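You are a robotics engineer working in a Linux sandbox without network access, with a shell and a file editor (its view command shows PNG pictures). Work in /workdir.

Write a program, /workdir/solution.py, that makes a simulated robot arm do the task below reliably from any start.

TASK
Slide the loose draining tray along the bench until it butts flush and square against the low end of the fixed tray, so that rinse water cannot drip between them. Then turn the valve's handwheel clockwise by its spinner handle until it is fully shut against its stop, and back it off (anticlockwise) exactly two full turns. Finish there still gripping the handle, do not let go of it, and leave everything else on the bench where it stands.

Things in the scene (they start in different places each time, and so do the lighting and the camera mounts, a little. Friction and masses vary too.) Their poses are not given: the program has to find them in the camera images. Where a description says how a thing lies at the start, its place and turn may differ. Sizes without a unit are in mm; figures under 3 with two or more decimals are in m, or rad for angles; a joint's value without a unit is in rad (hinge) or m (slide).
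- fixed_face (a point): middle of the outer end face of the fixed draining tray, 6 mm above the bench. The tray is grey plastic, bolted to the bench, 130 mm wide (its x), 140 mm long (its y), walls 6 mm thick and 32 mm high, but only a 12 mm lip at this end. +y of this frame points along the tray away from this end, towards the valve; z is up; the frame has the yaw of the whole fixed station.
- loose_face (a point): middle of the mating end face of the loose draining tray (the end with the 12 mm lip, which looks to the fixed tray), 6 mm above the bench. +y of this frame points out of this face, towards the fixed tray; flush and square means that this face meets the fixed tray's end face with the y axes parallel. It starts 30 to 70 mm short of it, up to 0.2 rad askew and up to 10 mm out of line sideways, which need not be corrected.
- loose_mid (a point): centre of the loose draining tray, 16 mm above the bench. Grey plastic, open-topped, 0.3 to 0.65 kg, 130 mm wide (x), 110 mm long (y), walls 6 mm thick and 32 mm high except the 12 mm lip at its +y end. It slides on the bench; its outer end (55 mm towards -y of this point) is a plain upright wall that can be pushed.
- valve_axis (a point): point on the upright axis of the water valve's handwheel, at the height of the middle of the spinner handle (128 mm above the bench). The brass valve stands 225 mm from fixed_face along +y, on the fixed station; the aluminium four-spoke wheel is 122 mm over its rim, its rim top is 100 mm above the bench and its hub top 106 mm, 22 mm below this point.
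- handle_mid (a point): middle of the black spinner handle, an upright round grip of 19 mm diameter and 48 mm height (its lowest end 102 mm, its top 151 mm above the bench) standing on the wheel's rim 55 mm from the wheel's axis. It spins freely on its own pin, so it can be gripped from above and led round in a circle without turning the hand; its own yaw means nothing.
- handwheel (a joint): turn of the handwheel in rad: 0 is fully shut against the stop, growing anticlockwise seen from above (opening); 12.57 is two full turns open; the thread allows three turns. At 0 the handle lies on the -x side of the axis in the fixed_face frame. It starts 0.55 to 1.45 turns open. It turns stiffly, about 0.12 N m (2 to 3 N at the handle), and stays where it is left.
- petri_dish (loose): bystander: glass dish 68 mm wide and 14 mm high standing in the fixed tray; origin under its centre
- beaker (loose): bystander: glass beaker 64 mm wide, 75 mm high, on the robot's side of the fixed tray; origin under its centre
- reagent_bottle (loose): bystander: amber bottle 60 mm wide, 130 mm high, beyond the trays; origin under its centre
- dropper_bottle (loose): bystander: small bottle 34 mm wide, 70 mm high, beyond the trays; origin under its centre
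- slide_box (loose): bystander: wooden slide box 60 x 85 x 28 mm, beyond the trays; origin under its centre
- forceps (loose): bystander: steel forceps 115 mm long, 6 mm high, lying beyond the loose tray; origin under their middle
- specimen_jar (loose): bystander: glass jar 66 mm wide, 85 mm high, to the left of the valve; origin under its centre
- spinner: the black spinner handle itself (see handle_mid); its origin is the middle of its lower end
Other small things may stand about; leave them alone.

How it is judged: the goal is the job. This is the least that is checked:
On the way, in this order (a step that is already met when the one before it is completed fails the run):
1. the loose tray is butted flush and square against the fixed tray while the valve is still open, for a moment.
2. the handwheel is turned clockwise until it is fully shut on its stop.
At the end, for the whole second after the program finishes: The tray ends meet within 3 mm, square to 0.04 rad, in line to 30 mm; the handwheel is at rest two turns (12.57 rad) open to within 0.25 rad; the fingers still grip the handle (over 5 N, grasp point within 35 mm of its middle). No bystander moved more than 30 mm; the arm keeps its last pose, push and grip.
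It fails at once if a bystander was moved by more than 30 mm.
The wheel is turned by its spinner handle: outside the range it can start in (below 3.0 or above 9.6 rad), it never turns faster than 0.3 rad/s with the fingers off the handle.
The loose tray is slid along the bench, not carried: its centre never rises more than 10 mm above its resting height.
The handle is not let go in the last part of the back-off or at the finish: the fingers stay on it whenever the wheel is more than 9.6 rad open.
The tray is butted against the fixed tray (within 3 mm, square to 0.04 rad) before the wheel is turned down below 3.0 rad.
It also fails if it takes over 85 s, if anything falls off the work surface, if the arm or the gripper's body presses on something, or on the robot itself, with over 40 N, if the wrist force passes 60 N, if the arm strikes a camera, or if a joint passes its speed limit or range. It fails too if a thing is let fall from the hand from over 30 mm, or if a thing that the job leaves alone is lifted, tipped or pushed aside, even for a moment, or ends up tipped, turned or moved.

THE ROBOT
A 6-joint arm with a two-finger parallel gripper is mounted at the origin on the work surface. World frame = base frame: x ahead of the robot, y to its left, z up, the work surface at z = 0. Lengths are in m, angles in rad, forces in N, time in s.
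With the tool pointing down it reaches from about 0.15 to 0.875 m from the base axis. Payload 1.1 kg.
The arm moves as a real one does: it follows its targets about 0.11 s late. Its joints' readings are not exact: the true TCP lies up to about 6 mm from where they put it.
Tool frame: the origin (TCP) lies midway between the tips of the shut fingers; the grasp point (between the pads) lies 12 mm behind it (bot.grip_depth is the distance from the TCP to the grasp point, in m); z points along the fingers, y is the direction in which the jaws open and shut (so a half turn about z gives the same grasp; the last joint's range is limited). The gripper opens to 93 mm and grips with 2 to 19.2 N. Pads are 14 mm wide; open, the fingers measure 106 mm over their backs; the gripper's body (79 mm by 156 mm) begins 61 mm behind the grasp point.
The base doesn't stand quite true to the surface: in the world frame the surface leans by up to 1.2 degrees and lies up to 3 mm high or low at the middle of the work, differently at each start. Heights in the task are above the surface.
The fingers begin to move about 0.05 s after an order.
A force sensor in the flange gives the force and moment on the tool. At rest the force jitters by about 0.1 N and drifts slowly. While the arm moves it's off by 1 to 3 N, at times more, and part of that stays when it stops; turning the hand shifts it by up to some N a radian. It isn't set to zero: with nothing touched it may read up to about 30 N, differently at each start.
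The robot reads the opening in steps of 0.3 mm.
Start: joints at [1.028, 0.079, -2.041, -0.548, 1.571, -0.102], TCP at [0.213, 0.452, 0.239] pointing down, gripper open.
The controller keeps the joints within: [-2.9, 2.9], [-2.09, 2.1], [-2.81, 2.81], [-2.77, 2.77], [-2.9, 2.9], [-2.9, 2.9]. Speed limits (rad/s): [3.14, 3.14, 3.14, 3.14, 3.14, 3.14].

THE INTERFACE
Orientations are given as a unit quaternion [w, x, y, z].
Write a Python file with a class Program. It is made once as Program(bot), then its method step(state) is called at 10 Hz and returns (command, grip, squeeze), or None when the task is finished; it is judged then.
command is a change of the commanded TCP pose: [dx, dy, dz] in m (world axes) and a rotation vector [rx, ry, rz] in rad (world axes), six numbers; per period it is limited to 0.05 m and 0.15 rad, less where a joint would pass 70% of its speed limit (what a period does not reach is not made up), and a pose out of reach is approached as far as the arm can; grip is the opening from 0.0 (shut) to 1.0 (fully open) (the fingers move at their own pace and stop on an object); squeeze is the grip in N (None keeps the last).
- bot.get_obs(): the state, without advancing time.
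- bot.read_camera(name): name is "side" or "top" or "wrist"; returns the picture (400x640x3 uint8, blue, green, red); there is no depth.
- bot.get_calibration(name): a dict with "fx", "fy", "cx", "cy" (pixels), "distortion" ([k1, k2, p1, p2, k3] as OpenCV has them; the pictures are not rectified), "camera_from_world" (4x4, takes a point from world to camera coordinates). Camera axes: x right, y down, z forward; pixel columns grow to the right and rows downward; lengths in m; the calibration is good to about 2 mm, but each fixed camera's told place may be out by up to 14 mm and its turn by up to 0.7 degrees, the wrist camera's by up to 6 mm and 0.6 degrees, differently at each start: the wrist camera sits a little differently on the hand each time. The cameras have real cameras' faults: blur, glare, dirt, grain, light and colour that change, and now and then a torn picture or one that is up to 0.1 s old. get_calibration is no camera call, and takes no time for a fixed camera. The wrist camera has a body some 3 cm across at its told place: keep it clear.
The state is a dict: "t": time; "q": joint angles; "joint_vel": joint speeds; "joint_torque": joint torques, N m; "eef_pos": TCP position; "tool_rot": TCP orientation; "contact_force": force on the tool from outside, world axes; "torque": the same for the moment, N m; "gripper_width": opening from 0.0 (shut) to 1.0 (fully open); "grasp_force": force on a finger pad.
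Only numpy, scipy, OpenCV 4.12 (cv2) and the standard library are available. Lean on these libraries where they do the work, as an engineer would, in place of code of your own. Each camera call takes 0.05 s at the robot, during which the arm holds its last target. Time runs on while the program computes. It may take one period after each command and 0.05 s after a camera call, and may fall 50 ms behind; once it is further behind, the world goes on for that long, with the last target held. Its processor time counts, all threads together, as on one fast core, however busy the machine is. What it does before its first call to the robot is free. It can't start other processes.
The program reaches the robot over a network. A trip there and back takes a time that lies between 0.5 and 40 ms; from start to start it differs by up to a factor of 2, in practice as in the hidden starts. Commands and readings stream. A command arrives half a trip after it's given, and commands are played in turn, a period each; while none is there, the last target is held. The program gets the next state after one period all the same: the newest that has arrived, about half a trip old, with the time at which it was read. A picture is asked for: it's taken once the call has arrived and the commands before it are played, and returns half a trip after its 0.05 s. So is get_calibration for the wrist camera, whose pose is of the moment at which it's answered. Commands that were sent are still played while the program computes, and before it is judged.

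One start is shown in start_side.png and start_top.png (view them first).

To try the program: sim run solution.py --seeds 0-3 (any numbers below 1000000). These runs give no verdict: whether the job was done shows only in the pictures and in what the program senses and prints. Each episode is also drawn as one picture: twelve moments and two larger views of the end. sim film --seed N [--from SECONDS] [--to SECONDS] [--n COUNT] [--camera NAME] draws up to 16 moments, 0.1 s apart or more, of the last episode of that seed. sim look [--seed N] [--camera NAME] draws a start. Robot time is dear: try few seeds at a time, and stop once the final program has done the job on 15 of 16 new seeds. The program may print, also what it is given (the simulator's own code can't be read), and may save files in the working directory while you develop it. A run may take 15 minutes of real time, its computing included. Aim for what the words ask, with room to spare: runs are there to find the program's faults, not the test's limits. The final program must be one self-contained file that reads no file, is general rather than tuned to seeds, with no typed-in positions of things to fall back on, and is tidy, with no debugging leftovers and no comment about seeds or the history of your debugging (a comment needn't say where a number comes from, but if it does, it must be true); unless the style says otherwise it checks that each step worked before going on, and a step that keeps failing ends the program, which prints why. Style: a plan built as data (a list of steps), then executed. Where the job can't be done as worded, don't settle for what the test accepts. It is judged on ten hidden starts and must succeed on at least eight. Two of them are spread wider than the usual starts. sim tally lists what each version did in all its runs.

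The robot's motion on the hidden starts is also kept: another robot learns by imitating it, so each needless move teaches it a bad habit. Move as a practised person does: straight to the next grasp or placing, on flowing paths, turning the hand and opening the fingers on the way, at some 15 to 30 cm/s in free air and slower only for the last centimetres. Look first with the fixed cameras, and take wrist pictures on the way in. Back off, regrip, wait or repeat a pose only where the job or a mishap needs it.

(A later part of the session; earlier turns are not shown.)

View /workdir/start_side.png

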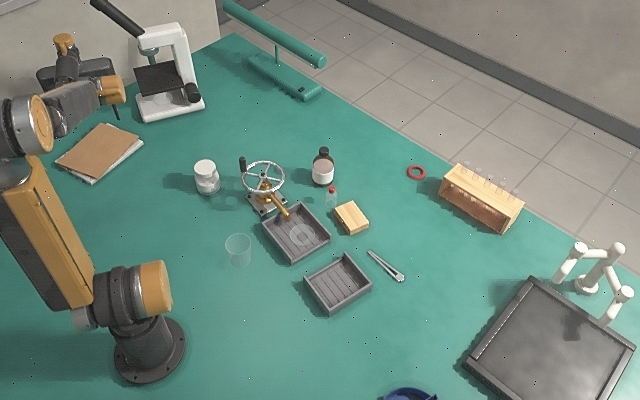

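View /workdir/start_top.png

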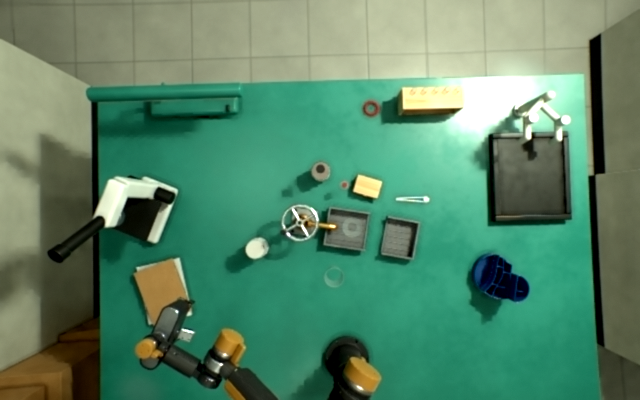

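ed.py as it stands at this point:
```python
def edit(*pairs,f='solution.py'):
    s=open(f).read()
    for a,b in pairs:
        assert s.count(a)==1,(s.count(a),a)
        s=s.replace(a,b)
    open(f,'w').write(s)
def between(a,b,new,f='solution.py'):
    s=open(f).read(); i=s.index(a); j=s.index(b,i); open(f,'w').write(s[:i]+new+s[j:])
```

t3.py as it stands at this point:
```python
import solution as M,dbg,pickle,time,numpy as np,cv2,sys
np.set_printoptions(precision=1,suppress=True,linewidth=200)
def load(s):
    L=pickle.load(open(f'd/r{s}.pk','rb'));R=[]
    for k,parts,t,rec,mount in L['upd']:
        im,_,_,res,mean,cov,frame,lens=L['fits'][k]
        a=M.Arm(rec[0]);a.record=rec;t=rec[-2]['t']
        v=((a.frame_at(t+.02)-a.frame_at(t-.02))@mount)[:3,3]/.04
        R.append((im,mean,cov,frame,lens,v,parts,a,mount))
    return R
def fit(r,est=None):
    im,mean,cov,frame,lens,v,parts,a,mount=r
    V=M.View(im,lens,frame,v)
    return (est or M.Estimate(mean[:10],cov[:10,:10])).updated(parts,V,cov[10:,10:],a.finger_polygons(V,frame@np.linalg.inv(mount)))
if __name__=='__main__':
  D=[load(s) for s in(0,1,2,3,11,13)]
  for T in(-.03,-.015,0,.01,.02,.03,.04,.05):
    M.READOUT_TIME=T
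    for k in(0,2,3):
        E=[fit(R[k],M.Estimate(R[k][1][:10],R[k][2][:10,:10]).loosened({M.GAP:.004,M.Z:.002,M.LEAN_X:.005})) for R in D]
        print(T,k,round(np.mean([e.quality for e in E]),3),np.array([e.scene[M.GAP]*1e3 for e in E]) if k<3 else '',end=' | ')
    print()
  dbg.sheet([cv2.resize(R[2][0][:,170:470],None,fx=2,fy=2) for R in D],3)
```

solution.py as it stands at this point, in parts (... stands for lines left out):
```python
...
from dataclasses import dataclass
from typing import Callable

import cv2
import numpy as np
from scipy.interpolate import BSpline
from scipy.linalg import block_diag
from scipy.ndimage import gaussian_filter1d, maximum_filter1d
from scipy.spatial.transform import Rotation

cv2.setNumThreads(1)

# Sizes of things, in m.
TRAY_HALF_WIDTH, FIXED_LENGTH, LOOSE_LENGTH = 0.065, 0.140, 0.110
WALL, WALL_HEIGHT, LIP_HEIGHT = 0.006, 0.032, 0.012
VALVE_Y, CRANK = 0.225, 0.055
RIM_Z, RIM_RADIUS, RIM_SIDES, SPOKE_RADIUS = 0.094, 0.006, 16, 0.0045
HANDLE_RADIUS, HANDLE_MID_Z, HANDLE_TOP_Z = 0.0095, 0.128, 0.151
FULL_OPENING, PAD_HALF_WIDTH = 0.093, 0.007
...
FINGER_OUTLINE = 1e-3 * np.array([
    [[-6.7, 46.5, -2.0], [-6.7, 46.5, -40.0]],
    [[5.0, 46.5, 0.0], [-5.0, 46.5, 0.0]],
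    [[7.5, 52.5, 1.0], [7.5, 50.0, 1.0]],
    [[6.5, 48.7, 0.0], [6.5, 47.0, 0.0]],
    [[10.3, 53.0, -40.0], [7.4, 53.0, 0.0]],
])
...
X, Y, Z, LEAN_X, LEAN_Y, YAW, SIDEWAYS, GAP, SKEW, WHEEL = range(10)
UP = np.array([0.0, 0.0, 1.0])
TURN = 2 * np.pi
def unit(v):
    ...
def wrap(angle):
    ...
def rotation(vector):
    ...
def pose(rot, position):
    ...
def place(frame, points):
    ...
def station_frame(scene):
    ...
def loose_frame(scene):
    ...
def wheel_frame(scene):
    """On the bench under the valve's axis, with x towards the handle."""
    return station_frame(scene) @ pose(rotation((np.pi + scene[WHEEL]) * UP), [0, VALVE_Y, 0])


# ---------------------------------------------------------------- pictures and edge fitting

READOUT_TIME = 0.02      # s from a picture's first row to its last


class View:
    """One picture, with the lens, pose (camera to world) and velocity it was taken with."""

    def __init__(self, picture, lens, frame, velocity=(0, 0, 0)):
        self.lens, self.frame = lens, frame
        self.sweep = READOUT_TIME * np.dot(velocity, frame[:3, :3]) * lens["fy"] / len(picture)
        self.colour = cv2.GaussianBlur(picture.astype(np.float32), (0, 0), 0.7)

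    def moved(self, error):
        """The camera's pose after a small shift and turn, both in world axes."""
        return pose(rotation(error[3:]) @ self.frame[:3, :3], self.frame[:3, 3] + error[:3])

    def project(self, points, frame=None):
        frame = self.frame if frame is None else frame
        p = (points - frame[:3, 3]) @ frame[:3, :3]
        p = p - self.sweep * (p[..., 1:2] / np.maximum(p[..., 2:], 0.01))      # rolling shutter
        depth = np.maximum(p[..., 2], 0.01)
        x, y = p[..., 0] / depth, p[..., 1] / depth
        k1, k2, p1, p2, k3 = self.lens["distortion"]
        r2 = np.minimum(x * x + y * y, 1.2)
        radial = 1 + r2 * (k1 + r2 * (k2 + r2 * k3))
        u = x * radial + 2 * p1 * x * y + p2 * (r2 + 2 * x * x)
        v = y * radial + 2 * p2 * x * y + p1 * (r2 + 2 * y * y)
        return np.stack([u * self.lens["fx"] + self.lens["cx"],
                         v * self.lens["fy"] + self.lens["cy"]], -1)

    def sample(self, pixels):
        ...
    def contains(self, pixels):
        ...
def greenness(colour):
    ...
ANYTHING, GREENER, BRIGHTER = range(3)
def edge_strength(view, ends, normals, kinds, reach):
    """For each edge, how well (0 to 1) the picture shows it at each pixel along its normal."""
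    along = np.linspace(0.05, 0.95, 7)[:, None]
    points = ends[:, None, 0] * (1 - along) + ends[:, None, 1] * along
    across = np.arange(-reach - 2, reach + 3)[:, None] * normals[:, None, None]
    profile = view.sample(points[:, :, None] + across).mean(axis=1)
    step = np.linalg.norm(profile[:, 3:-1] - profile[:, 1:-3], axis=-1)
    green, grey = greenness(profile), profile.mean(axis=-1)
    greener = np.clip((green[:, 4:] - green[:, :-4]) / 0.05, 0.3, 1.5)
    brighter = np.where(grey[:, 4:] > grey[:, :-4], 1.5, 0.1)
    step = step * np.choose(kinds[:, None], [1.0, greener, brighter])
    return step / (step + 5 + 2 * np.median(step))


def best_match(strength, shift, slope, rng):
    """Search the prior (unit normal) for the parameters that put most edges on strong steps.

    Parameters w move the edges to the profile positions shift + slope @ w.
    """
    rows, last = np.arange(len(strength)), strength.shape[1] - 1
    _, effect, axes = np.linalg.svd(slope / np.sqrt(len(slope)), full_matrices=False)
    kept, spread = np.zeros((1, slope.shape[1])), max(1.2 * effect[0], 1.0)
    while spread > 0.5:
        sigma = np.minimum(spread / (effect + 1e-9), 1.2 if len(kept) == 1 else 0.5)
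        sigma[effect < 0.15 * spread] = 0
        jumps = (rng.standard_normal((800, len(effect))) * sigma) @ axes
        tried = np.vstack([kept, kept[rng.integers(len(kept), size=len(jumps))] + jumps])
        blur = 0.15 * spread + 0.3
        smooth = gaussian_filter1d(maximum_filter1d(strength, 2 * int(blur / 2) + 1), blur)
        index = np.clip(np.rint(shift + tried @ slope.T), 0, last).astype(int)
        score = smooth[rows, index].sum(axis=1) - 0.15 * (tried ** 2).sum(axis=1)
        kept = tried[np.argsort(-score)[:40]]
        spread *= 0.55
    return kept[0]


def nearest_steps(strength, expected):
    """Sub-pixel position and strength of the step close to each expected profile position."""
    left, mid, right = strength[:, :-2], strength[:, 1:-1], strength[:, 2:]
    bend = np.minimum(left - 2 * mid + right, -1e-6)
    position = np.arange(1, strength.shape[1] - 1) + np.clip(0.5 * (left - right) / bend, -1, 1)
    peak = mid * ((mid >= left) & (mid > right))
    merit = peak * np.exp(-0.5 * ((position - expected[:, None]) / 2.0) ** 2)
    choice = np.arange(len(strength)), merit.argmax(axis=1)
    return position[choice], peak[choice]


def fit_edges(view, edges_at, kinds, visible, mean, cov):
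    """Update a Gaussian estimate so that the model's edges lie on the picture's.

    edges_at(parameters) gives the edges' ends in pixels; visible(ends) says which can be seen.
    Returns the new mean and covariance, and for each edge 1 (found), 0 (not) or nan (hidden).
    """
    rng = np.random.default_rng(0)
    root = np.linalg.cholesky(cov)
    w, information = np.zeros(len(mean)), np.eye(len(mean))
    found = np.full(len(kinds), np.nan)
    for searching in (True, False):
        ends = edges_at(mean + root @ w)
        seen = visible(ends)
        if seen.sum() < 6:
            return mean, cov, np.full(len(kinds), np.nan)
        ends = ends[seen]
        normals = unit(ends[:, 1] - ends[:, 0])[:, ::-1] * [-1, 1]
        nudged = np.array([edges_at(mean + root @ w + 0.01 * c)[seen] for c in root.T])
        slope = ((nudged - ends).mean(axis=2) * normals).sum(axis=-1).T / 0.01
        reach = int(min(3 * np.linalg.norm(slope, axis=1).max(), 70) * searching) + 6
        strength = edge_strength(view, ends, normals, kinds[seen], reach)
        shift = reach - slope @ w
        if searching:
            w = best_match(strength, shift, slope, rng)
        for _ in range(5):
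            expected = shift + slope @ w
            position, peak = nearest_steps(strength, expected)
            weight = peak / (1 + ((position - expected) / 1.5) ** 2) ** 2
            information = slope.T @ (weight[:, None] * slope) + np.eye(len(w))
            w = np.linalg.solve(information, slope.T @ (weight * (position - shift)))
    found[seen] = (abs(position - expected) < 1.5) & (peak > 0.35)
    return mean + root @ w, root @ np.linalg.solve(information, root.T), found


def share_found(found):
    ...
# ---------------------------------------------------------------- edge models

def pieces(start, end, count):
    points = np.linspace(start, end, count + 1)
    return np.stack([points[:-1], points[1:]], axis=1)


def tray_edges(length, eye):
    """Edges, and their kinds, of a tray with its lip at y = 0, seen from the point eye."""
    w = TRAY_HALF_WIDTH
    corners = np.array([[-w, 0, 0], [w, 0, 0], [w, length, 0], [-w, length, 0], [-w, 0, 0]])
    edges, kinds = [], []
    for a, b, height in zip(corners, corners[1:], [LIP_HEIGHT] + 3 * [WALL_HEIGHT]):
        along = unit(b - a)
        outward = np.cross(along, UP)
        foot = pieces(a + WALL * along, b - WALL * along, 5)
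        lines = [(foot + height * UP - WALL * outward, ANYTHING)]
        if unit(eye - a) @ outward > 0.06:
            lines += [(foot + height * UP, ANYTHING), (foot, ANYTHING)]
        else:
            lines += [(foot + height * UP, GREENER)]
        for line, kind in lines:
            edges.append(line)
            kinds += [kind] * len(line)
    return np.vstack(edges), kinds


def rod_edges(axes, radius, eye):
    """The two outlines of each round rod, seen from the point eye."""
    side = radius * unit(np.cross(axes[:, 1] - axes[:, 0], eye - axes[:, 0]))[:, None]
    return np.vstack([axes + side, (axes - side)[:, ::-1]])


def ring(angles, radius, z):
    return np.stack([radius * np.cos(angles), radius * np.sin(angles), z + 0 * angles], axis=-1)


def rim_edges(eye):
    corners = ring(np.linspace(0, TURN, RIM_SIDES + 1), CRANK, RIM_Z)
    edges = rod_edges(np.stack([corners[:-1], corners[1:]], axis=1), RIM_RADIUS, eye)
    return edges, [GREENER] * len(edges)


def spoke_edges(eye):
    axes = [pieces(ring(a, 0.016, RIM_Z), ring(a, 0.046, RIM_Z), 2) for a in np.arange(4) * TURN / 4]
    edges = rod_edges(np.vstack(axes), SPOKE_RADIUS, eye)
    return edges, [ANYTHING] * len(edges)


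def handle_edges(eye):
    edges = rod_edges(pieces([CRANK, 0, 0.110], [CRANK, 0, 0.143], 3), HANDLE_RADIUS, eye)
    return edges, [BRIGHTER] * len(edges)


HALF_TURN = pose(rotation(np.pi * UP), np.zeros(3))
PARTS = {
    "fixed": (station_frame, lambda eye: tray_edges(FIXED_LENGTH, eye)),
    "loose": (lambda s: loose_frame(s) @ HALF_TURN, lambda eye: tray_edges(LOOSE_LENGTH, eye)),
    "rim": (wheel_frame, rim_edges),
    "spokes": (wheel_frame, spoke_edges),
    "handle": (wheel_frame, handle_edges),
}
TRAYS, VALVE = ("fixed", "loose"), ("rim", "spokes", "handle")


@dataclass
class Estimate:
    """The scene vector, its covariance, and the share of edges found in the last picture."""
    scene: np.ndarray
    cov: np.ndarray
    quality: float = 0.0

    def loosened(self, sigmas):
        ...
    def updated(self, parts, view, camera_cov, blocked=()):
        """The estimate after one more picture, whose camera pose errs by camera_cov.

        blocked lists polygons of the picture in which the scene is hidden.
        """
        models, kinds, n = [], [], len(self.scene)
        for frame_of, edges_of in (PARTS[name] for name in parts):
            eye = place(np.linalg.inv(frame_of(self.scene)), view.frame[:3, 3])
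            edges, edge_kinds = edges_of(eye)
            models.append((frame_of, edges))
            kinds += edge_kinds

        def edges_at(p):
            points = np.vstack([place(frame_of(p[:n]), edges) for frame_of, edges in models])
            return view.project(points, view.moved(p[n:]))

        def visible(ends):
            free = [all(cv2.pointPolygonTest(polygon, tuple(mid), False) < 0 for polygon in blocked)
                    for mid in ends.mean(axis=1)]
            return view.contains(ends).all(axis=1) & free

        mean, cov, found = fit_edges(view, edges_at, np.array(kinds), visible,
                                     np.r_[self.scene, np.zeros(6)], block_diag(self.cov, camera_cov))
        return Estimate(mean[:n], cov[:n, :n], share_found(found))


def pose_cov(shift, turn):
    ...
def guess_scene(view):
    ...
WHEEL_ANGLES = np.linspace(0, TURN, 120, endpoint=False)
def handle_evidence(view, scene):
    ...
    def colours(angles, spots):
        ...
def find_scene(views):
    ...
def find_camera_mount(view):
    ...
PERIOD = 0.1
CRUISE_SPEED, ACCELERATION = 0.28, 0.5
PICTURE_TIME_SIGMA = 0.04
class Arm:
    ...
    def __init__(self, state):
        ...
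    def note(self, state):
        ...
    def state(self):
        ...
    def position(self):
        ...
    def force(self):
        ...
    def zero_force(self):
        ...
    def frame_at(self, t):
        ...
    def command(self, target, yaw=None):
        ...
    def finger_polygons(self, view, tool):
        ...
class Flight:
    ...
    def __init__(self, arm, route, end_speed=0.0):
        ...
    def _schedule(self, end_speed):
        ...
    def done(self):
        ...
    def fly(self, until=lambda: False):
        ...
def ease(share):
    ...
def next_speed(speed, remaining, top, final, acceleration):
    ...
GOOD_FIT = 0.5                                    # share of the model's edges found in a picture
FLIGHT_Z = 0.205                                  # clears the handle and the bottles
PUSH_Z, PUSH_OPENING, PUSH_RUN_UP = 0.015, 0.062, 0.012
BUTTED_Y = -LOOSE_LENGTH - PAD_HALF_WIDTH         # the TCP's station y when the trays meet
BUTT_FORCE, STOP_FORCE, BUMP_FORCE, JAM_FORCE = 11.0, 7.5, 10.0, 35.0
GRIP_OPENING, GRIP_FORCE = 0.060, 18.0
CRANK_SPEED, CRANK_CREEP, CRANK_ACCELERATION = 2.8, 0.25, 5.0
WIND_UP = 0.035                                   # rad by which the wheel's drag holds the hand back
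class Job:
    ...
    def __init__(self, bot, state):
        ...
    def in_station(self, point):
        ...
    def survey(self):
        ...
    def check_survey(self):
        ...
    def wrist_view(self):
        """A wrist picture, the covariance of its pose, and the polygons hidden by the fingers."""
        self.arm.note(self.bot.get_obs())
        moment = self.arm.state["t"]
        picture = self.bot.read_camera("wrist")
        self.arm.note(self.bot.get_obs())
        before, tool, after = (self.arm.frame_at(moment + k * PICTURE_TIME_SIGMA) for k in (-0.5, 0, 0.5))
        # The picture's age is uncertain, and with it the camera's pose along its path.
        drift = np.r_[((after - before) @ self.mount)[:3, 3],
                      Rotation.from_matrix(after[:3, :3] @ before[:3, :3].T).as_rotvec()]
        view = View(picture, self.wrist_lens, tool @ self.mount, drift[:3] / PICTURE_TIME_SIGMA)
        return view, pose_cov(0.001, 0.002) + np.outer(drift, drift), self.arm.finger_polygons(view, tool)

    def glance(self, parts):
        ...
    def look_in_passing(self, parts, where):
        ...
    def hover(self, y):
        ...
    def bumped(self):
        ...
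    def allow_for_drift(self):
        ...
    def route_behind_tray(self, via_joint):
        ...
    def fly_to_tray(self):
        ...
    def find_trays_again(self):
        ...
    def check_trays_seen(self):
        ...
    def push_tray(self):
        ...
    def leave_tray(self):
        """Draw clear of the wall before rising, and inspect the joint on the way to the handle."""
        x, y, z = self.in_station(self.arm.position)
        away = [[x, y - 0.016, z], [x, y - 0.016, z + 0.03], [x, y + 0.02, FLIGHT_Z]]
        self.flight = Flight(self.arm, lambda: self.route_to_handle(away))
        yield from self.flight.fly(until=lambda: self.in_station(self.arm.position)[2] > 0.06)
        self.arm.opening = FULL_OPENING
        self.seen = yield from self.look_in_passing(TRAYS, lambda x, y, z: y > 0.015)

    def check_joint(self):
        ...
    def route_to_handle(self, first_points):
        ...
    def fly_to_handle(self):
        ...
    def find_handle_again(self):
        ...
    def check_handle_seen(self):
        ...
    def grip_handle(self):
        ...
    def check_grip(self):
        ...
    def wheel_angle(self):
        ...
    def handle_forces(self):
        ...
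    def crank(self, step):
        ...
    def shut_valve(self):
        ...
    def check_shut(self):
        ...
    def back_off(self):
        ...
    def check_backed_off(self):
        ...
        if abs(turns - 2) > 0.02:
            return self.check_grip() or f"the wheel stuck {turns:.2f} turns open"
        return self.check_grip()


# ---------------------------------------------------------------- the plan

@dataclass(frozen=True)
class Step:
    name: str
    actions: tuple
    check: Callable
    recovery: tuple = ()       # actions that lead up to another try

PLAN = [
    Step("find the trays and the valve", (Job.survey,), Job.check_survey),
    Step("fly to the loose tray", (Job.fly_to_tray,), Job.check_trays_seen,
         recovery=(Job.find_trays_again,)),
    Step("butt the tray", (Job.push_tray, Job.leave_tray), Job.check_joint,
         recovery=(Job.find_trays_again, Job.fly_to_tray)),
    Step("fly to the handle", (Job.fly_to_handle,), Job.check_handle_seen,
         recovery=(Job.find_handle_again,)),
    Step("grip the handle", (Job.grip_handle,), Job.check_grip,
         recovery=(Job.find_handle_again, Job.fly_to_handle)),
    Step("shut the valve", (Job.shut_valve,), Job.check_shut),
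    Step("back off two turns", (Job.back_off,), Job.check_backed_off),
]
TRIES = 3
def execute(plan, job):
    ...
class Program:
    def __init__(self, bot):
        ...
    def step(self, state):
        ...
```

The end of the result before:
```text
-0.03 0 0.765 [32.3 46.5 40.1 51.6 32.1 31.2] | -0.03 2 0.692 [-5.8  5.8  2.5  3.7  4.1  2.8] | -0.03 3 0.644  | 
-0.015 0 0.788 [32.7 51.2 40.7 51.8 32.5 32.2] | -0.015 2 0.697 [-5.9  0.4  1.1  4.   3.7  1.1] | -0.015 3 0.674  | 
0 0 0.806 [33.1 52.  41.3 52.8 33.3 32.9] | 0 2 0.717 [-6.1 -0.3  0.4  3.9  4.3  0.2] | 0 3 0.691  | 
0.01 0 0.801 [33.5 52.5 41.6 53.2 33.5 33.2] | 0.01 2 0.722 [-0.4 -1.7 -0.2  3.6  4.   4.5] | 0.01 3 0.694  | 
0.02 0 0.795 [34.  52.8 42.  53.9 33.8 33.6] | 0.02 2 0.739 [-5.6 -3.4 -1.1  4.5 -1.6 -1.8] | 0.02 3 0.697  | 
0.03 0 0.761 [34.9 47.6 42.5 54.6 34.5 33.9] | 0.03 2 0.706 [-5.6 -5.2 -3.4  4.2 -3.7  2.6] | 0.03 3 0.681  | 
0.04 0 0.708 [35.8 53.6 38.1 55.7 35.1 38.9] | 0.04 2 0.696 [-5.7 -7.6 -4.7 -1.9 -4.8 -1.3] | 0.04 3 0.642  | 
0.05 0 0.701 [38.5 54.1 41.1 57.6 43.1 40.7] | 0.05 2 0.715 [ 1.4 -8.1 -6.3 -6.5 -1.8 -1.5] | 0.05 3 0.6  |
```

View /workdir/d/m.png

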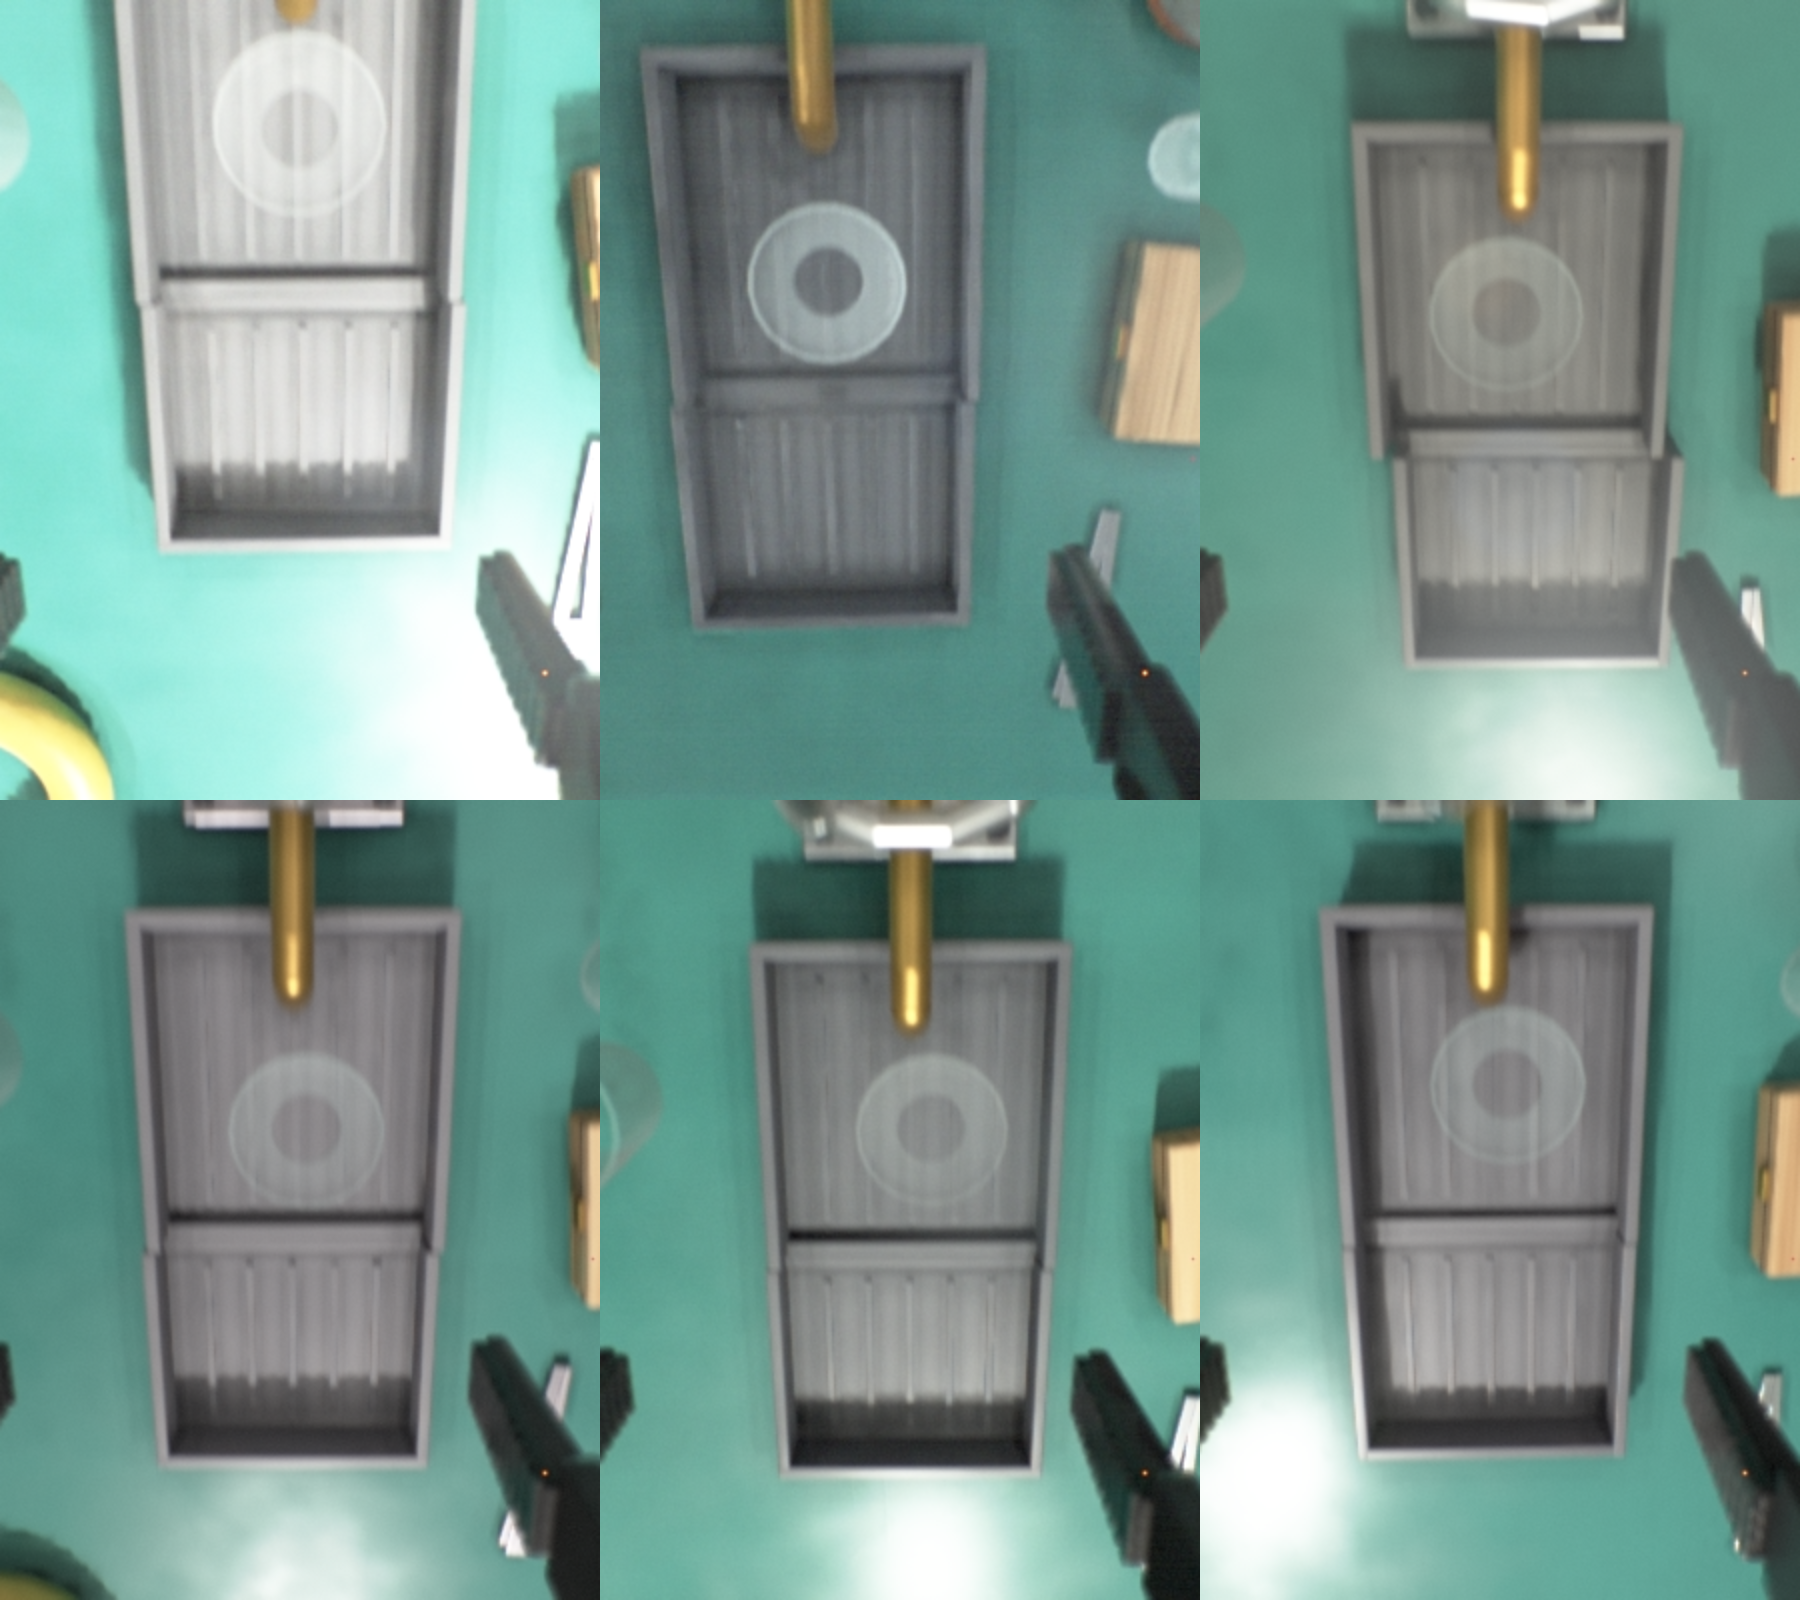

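```bash
cd /workdir; python3 - <<'E'
from ed import *
between("READOUT_TIME = 0.02","        self.colour =",'''class View:
    """One picture, with the lens and the pose (camera to world) it was taken with."""

    def __init__(self, picture, lens, frame):
        self.lens, self.frame = lens, frame
''')
edit(("        p = p - self.sweep * (p[..., 1:2] / np.maximum(p[..., 2:], 0.01))      # rolling shutter\n",""),(", drift[:3] / PICTURE_TIME_SIGMA)",")"))
edit(("frame,v)\n","frame)\n"),f='t3.py')
E
cat > t4.py <<'E'
from t3 import *
rng=np.random.default_rng(1);bad=0;T=[]
for s in sys.argv[1:]:
    R=load(s)
    for k,r in enumerate(R[:-1]):
        im,mean,cov,frame,lens,v,parts,a,mount=r;O=[]
        for i in range(8):
            C=cov[:10,:10]; m=mean[:10]+.6*np.linalg.cholesky(C)@rng.standard_normal(10)
            f=frame.copy();f[:3,3]+=v*rng.uniform(-.01,.08)*(i%2)*(s!='0' or k!=2)
            t=time.process_time();e=fit((im,mean,cov,f)+r[4:],M.Estimate(m,C));T.append(time.process_time()-t)
            h=M.place(M.wheel_frame(e.scene),[.055,0,.128]);b=M.place(M.loose_frame(e.scene),[0,-.11,.03])
            O.append(np.r_[(np.r_[e.scene[[M.GAP,M.Z]],e.scene[M.SKEW]/10] if 'loose' in parts else h)*1e3,e.quality*100])
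        O=np.array(O);md=np.median(O,0);n=(abs(O-md)[:,:3].max(1)>2.5).sum();bad+=n
        print(s,k,parts[0],md,'maxdev',abs(O-md).max(0),'BAD'*int(n>0),n)
print('bad',bad,'time',np.mean(T),np.max(T))
E
python3 t4.py 0 1 2 3 11 13 | tail -1
python3 - <<'E'
from ed import *
between("    greener = np.clip","def best_match",'''    greener = np.clip((green[:, 4:] - green[:, :-4]) / 0.05, 0.15, 1)
    brighter = np.where(grey[:, 4:] > grey[:, :-4], 1, 0.15)
    return np.choose(kinds[:, None], [0.7, greener, brighter]) * step / (step + 4 + 1.5 * np.median(step))


''')
between("def best_match","def nearest_steps",'''def best_match(strength, shift, slope, rng):
    """Search the prior (unit normal) for the parameters that put most edges on strong steps.

    Parameters w move the edges to the profile positions shift + slope @ w. Many random starts
    are each pulled onto the steps nearest to them, and the weaker are dropped round by round.
    """
    rows, width = np.arange(len(strength)), strength.shape[1]
    distance = np.arange(width) - np.arange(width)[:, None]
    peaks = strength * (strength == maximum_filter1d(strength, 3))
    pull = (peaks[:, None] / (9 + distance ** 2)).argmax(axis=2) - shift[:, None]
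    gain = np.linalg.solve(slope.T @ slope + 9 * np.eye(slope.shape[1]), slope.T)

    def positions(w):
        return np.clip(np.rint(shift + w @ slope.T), 0, width - 1).astype(int)

    def strongest(w, count):
        score = strength[rows, positions(w)].sum(axis=1) - 0.15 * (w ** 2).sum(axis=1)
        return w[np.argsort(-score)[:count]]

    w = 1.3 * rng.standard_normal((1500, slope.shape[1]))
    for count in (500, 150):
        w = strongest(pull[rows, positions(w)] @ gain.T, count)
    for count in (80, 30, 10, 1):
        goal = pull[rows, positions(w)]
        weighted = slope.T / (1 + ((goal - w @ slope.T) / 2) ** 2)[:, None] ** 2
        w = np.linalg.solve(weighted @ slope + 2 * np.eye(len(gain)), weighted @ goal[..., None])[..., 0]
        w = strongest(w, count)
    return w[0]


''')
edit(("(peak > 0.35)","(peak > 0.3)"),("gaussian_filter1d, ",""))
between("def tray_edges","def rod_edges",'''def wall_edges(start, end, height, eye, inner=True, outer=True):
    """Edges, and their kinds, of a wall whose outside is to the right, seen from the point eye.

    A wall's top is brighter than its faces.
    """
    along = unit(np.subtract(end, start))
    outward = np.cross(along, UP)
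    foot = pieces(start + WALL * along, end - WALL * along, 5)
    top = foot + height * UP
    lines = [(top - WALL * outward, BRIGHTER)] if inner else []
    if outer and unit(eye - start) @ outward > 0.15:
        lines += [(top[:, ::-1], BRIGHTER), (foot, GREENER)]
    elif outer:
        lines += [(top, GREENER)]
    return lines


def tray_edges(length, eye):
    """A tray with its lip at y = 0, leaving out the lip's outer face."""
    w = TRAY_HALF_WIDTH
    corners = np.array([[w, 0, 0], [w, length, 0], [-w, length, 0], [-w, 0, 0]])
    lines = wall_edges(corners[-1], corners[0], LIP_HEIGHT, eye, outer=False)
    for start, end in zip(corners, corners[1:]):
        lines += wall_edges(start, end, WALL_HEIGHT, eye)
    return lines


def face_edges(eye):
    """The lip's outer face, which shows only while the trays are apart."""
    corner = np.array([TRAY_HALF_WIDTH, 0, 0])
    return wall_edges(-corner, corner, LIP_HEIGHT, eye, inner=False)


''')
between("def rim_edges","@dataclass\nclass Estimate",'''def rim_edges(eye):
    corners = ring(np.linspace(0, TURN, RIM_SIDES + 1), CRANK, RIM_Z)
    edges = rod_edges(np.stack([corners[:-1], corners[1:]], axis=1), RIM_RADIUS, eye)
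    return [(edges, GREENER)]


def spoke_edges(eye):
    axes = [pieces(ring(a, 0.016, RIM_Z), ring(a, 0.046, RIM_Z), 2) for a in np.arange(4) * TURN / 4]
    return [(rod_edges(np.vstack(axes), SPOKE_RADIUS, eye), ANYTHING)]


def handle_edges(eye):
    return [(rod_edges(pieces([CRANK, 0, 0.110], [CRANK, 0, 0.143], 3), HANDLE_RADIUS, eye), BRIGHTER)]


HALF_TURN = pose(rotation(np.pi * UP), np.zeros(3))
PARTS = {
    "fixed": (station_frame, lambda eye: tray_edges(FIXED_LENGTH, eye)),
    "fixed face": (station_frame, face_edges),
    "loose": (lambda s: loose_frame(s) @ HALF_TURN, lambda eye: tray_edges(LOOSE_LENGTH, eye)),
    "loose face": (lambda s: loose_frame(s) @ HALF_TURN, face_edges),
    "rim": (wheel_frame, rim_edges),
    "spokes": (wheel_frame, spoke_edges),
    "handle": (wheel_frame, handle_edges),
}
BUTTED_TRAYS = ("fixed", "loose")
TRAYS = BUTTED_TRAYS + ("fixed face", "loose face")
VALVE = ("rim", "spokes", "handle")


''')
edit(("""            edges, edge_kinds = edges_of(eye)
            models.append((frame_of, edges))
            kinds += edge_kinds
""","""            lines = edges_of(eye)
            models.append((frame_of, np.vstack([edges for edges, _ in lines])))
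            kinds += [kind for edges, kind in lines for _ in edges]
"""),("look_in_passing(TRAYS, lambda x, y, z: y > 0.015)","look_in_passing(BUTTED_TRAYS, lambda x, y, z: y > 0.015)"))
E
python3 t4.py 0 1 2 3 11 13; python3 t1.py | head -48
```

```text
bad 18 time 0.05709789199999997 0.09466359999999963
0 0 fixed [33.1 -3.7  9.6 80.7] maxdev [1.5 0.5 0.5 3.9]  0
0 1 fixed [ 33.3  -3.5   9.6 100. ] maxdev [0.8 0.9 0.7 0. ]  0
0 2 fixed [  0.9  -3.8  -0.  100. ] maxdev [0.2 0.4 0.6 0. ]  0
0 3 rim [496.4 186.4 126.4  76. ] maxdev [1.  1.8 0.9 2.8]  0
1 0 fixed [51.9 -2.3 -2.5 85.7] maxdev [0.3 0.9 0.4 2.9]  0
1 1 fixed [ 46.5  -3.5  -3.2 100. ] maxdev [0.5 2.9 0.6 0. ] BAD 1
1 2 fixed [-0.  -3.1  0.4 85.7] maxdev [0.3 0.7 0.5 1.4]  0
1 3 rim [446.5 284.  124.   68.1] maxdev [0.5 2.  2.  6.6]  0
1 4 rim [446.4 286.5 123.5  61.7] maxdev [0.9 2.1 1.7 4.3]  0
2 0 fixed [ 41.8  -6.8 -16.2  88.4] maxdev [0.5 1.  0.7 2.9]  0
2 1 fixed [ 41.4  -7.4 -17.2 100. ] maxdev [0.8 2.2 1.1 0. ]  0
2 2 fixed [ 0.5 -7.   0.1 96.9] maxdev [0.4 1.3 0.6 0. ]  0
2 3 rim [477.8 255.3 123.2  65.5] maxdev [1.5 5.4 2.2 4.6] BAD 1
2 4 rim [477.9 252.7 123.9  57.7] maxdev [0.6 1.5 1.5 1.9]  0
3 0 fixed [ 53.4  -9.9 -13.1  92.3] maxdev [2.4 1.2 0.7 8. ]  0
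3 1 fixed [ 52.6  -9.6 -13.8 100. ] maxdev [0.8 1.8 0.5 0. ]  0
3 2 fixed [ 1.3 -9.8 -0.  88.6] maxdev [0.3 0.4 0.5 0. ]  0
3 3 rim [402.6 281.9 118.6  60.3] maxdev [2.3 2.7 1.9 1.6] BAD 1
3 4 rim [403.2 281.3 119.4  48.9] maxdev [0.6 0.6 2.3 2.2]  0
11 0 fixed [ 33.9  -6.9 -14.   86.8] maxdev [0.4 0.8 0.6 2.9]  0
11 1 fixed [ 33.3  -6.6 -14.5 100. ] maxdev [0.7 2.7 0.8 0. ] BAD 1
11 2 fixed [ 0.9 -7.  -0.1 86.4] maxdev [0.2 1.1 0.6 3.6]  0
11 3 fixed [ 0.6 -7.3 -0.4 94.3] maxdev [0.3 0.7 0.4 0. ]  0
11 4 fixed [  0.8  -7.1   0.  100. ] maxdev [0.7 1.2 0.4 0. ]  0
11 5 fixed [ 1.1 -7.2 -0.1 88.6] maxdev [0.4 0.9 0.3 2.9]  0
11 6 rim [432.9  28.3 119.7  61.2] maxdev [1.4 2.5 1.3 2.8] BAD 1
11 7 rim [434.   24.8 120.4  55.6] maxdev [0.5 1.7 2.4 3.7]  0
13 0 fixed [ 33.5  -7.2 -18.9  94.1] maxdev [0.4 0.6 0.8 0. ]  0
13 1 fixed [ 33.2  -6.4 -19.4 100. ] maxdev [0.7 3.2 0.6 0. ] BAD 1
13 2 fixed [ 0.6 -6.9  0.2 91.4] maxdev [0.3 0.3 0.4 0. ]  0
13 3 rim [627.4 152.8 122.3  77.5] maxdev [0.8 2.5 1.1 2.7]  0
13 4 rim [627.3 151.6 122.7  79.6] maxdev [0.4 1.3 1.2 1.9]  0
bad 6 time 0.05854946197656249 0.11067935000000029
0 0.18 [ 0.502 -0.046  0.     0.     0.    -0.226  0.002  0.034  0.099  6.231]
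      [ 0.494 -0.047 -0.003  0.008  0.004 -0.215  0.002  0.034  0.088] 0.86 6.23 0.49
      [ 0.511 -0.044 -0.001  0.003  0.001 -0.236  0.002  0.034  0.11 ] 0.8 6.23 0.47
1 0.24 [ 0.444  0.033  0.     0.     0.     0.18   0.     0.048 -0.008  3.77 ]
      [ 0.448  0.02  -0.004 -0.003  0.011  0.179 -0.001  0.052 -0.008] 0.73 3.72 0.32
      [ 0.44   0.047  0.001  0.001 -0.     0.181  0.002  0.044 -0.009] 0.85 3.77 0.39
2 0.24 [ 0.508  0.043  0.     0.     0.    -0.19   0.007  0.043 -0.124  0.105]
      [ 0.51   0.051 -0.     0.005  0.002 -0.194  0.007  0.046 -0.118] 0.8 0.1 0.45
      [ 0.506  0.036 -0.001  0.003 -0.    -0.185  0.008  0.04  -0.13 ] 0.85 0.05 0.65
3 0.24 [ 0.443  0.001  0.     0.     0.     0.034 -0.001  0.05  -0.118  5.184]
      [ 0.443  0.003 -0.002 -0.003  0.001  0.031 -0.003  0.049 -0.104] 0.81 5.18 0.32
      [ 0.442 -0.     0.     0.001 -0.001  0.036  0.     0.052 -0.131] 0.83 5.18 0.79
4 0.24 [ 0.489  0.004  0.     0.     0.    -0.195  0.007  0.053 -0.098  6.231]
      [ 0.488  0.001  0.001  0.005  0.006 -0.186  0.008  0.054 -0.093] 0.78 0.0 0.52
      [ 0.49   0.006 -0.003  0.002  0.    -0.203  0.006  0.053 -0.103] 0.8 6.23 0.66
5 0.27 [ 0.606 -0.026  0.     0.     0.    -0.111  0.003  0.053 -0.159  1.728]
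      [ 0.604 -0.02   0.002  0.004  0.001 -0.121  0.005  0.054 -0.144] 0.89 1.73 0.51
      [ 0.609 -0.031 -0.004  0.003 -0.002 -0.102  0.001  0.052 -0.174] 0.84 1.78 0.49
6 0.26 [ 0.513 -0.101  0.     0.     0.    -0.068  0.01   0.043 -0.027  2.67 ]
      [ 0.521 -0.092  0.     0.007  0.    -0.073  0.01   0.04  -0.047] 0.78 2.67 0.36
      [ 0.505 -0.109 -0.002  0.004  0.002 -0.063  0.01   0.046 -0.008] 0.79 2.67 0.95
7 0.28 [ 0.455 -0.061  0.     0.     0.    -0.139 -0.006  0.033  0.146  5.603]
      [ 0.455 -0.053 -0.001  0.009  0.002 -0.131 -0.01   0.031  0.14 ] 0.8 5.6 0.33
      [ 0.455 -0.069 -0.003  0.005 -0.    -0.147 -0.002  0.034  0.152] 0.82 5.6 0.92
8 0.27 [ 0.428  0.097  0.     0.     0.     0.122  0.004  0.052 -0.012  6.021]
      [ 0.425  0.092 -0.002 -0.003  0.005  0.124  0.006  0.053 -0.003] 0.85 6.07 0.46
      [ 0.431  0.102  0.003 -0.001  0.001  0.119  0.002  0.051 -0.021] 0.88 6.02 0.62
9 0.26 [ 0.52  -0.082  0.     0.     0.     0.129 -0.004  0.031  0.136  4.189]
      [ 0.505 -0.079 -0.005  0.001  0.007  0.122 -0.005  0.028  0.162] 0.9 4.24 0.43
      [ 0.535 -0.085 -0.003  0.005  0.002  0.136 -0.004  0.034  0.109] 0.83 4.19 0.75
10 0.27 [ 0.524 -0.144  0.     0.     0.    -0.186  0.     0.06   0.137  4.294]
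      [ 0.525 -0.136  0.002  0.008  0.005 -0.173 -0.004  0.06   0.145] 0.83 4.29 0.29
      [ 0.523 -0.152 -0.002  0.004  0.001 -0.199  0.004  0.06   0.129] 0.84 4.29 0.83
11 0.27 [ 0.423 -0.151  0.     0.     0.    -0.215  0.     0.035 -0.106  0.995]
      [ 0.437 -0.146 -0.001 -0.001 -0.001 -0.205  0.     0.039 -0.128] 0.81 0.99 0.31
      [ 0.409 -0.156 -0.002  0.002  0.    -0.224  0.     0.031 -0.083] 0.77 0.99 0.31
12 0.26 [ 0.53  -0.014  0.     0.     0.    -0.133  0.005  0.057 -0.131  3.613]
      [ 0.523 -0.013  0.003  0.002 -0.002 -0.128  0.005  0.06  -0.136] 0.9 3.61 0.41
      [ 0.536 -0.015  0.    -0.    -0.001 -0.138  0.004  0.054 -0.126] 0.87 3.61 0.86
13 0.25 [ 0.622 -0.014  0.     0.     0.    -0.117 -0.001  0.032 -0.144  1.361]
      [ 0.608 -0.019 -0.001  0.004  0.006 -0.127  0.005  0.034 -0.173] 0.82 1.36 0.66
      [ 0.636 -0.009  0.     0.002 -0.001 -0.108 -0.006  0.03  -0.116] 0.81 1.36 0.54
14 0.27 [ 0.5    0.024  0.     0.     0.     0.18  -0.003  0.044  0.063  1.414]
      [ 0.497  0.016 -0.001 -0.002 -0.002  0.17  -0.001  0.04   0.081] 0.87 1.41 0.38
      [ 0.504  0.032 -0.002  0.001 -0.001  0.19  -0.004  0.048  0.046] 0.88 1.41 0.48
15 0.27 [ 0.505 -0.023  0.     0.     0.    -0.188  0.003  0.059 -0.069  4.922]
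      [ 0.494 -0.026  0.     0.006  0.003 -0.211  0.005  0.062 -0.05 ] 0.85 4.97 0.46
      [ 0.515 -0.02   0.     0.002 -0.001 -0.165  0.001  0.057 -0.088] 0.85 4.92 0.64
```

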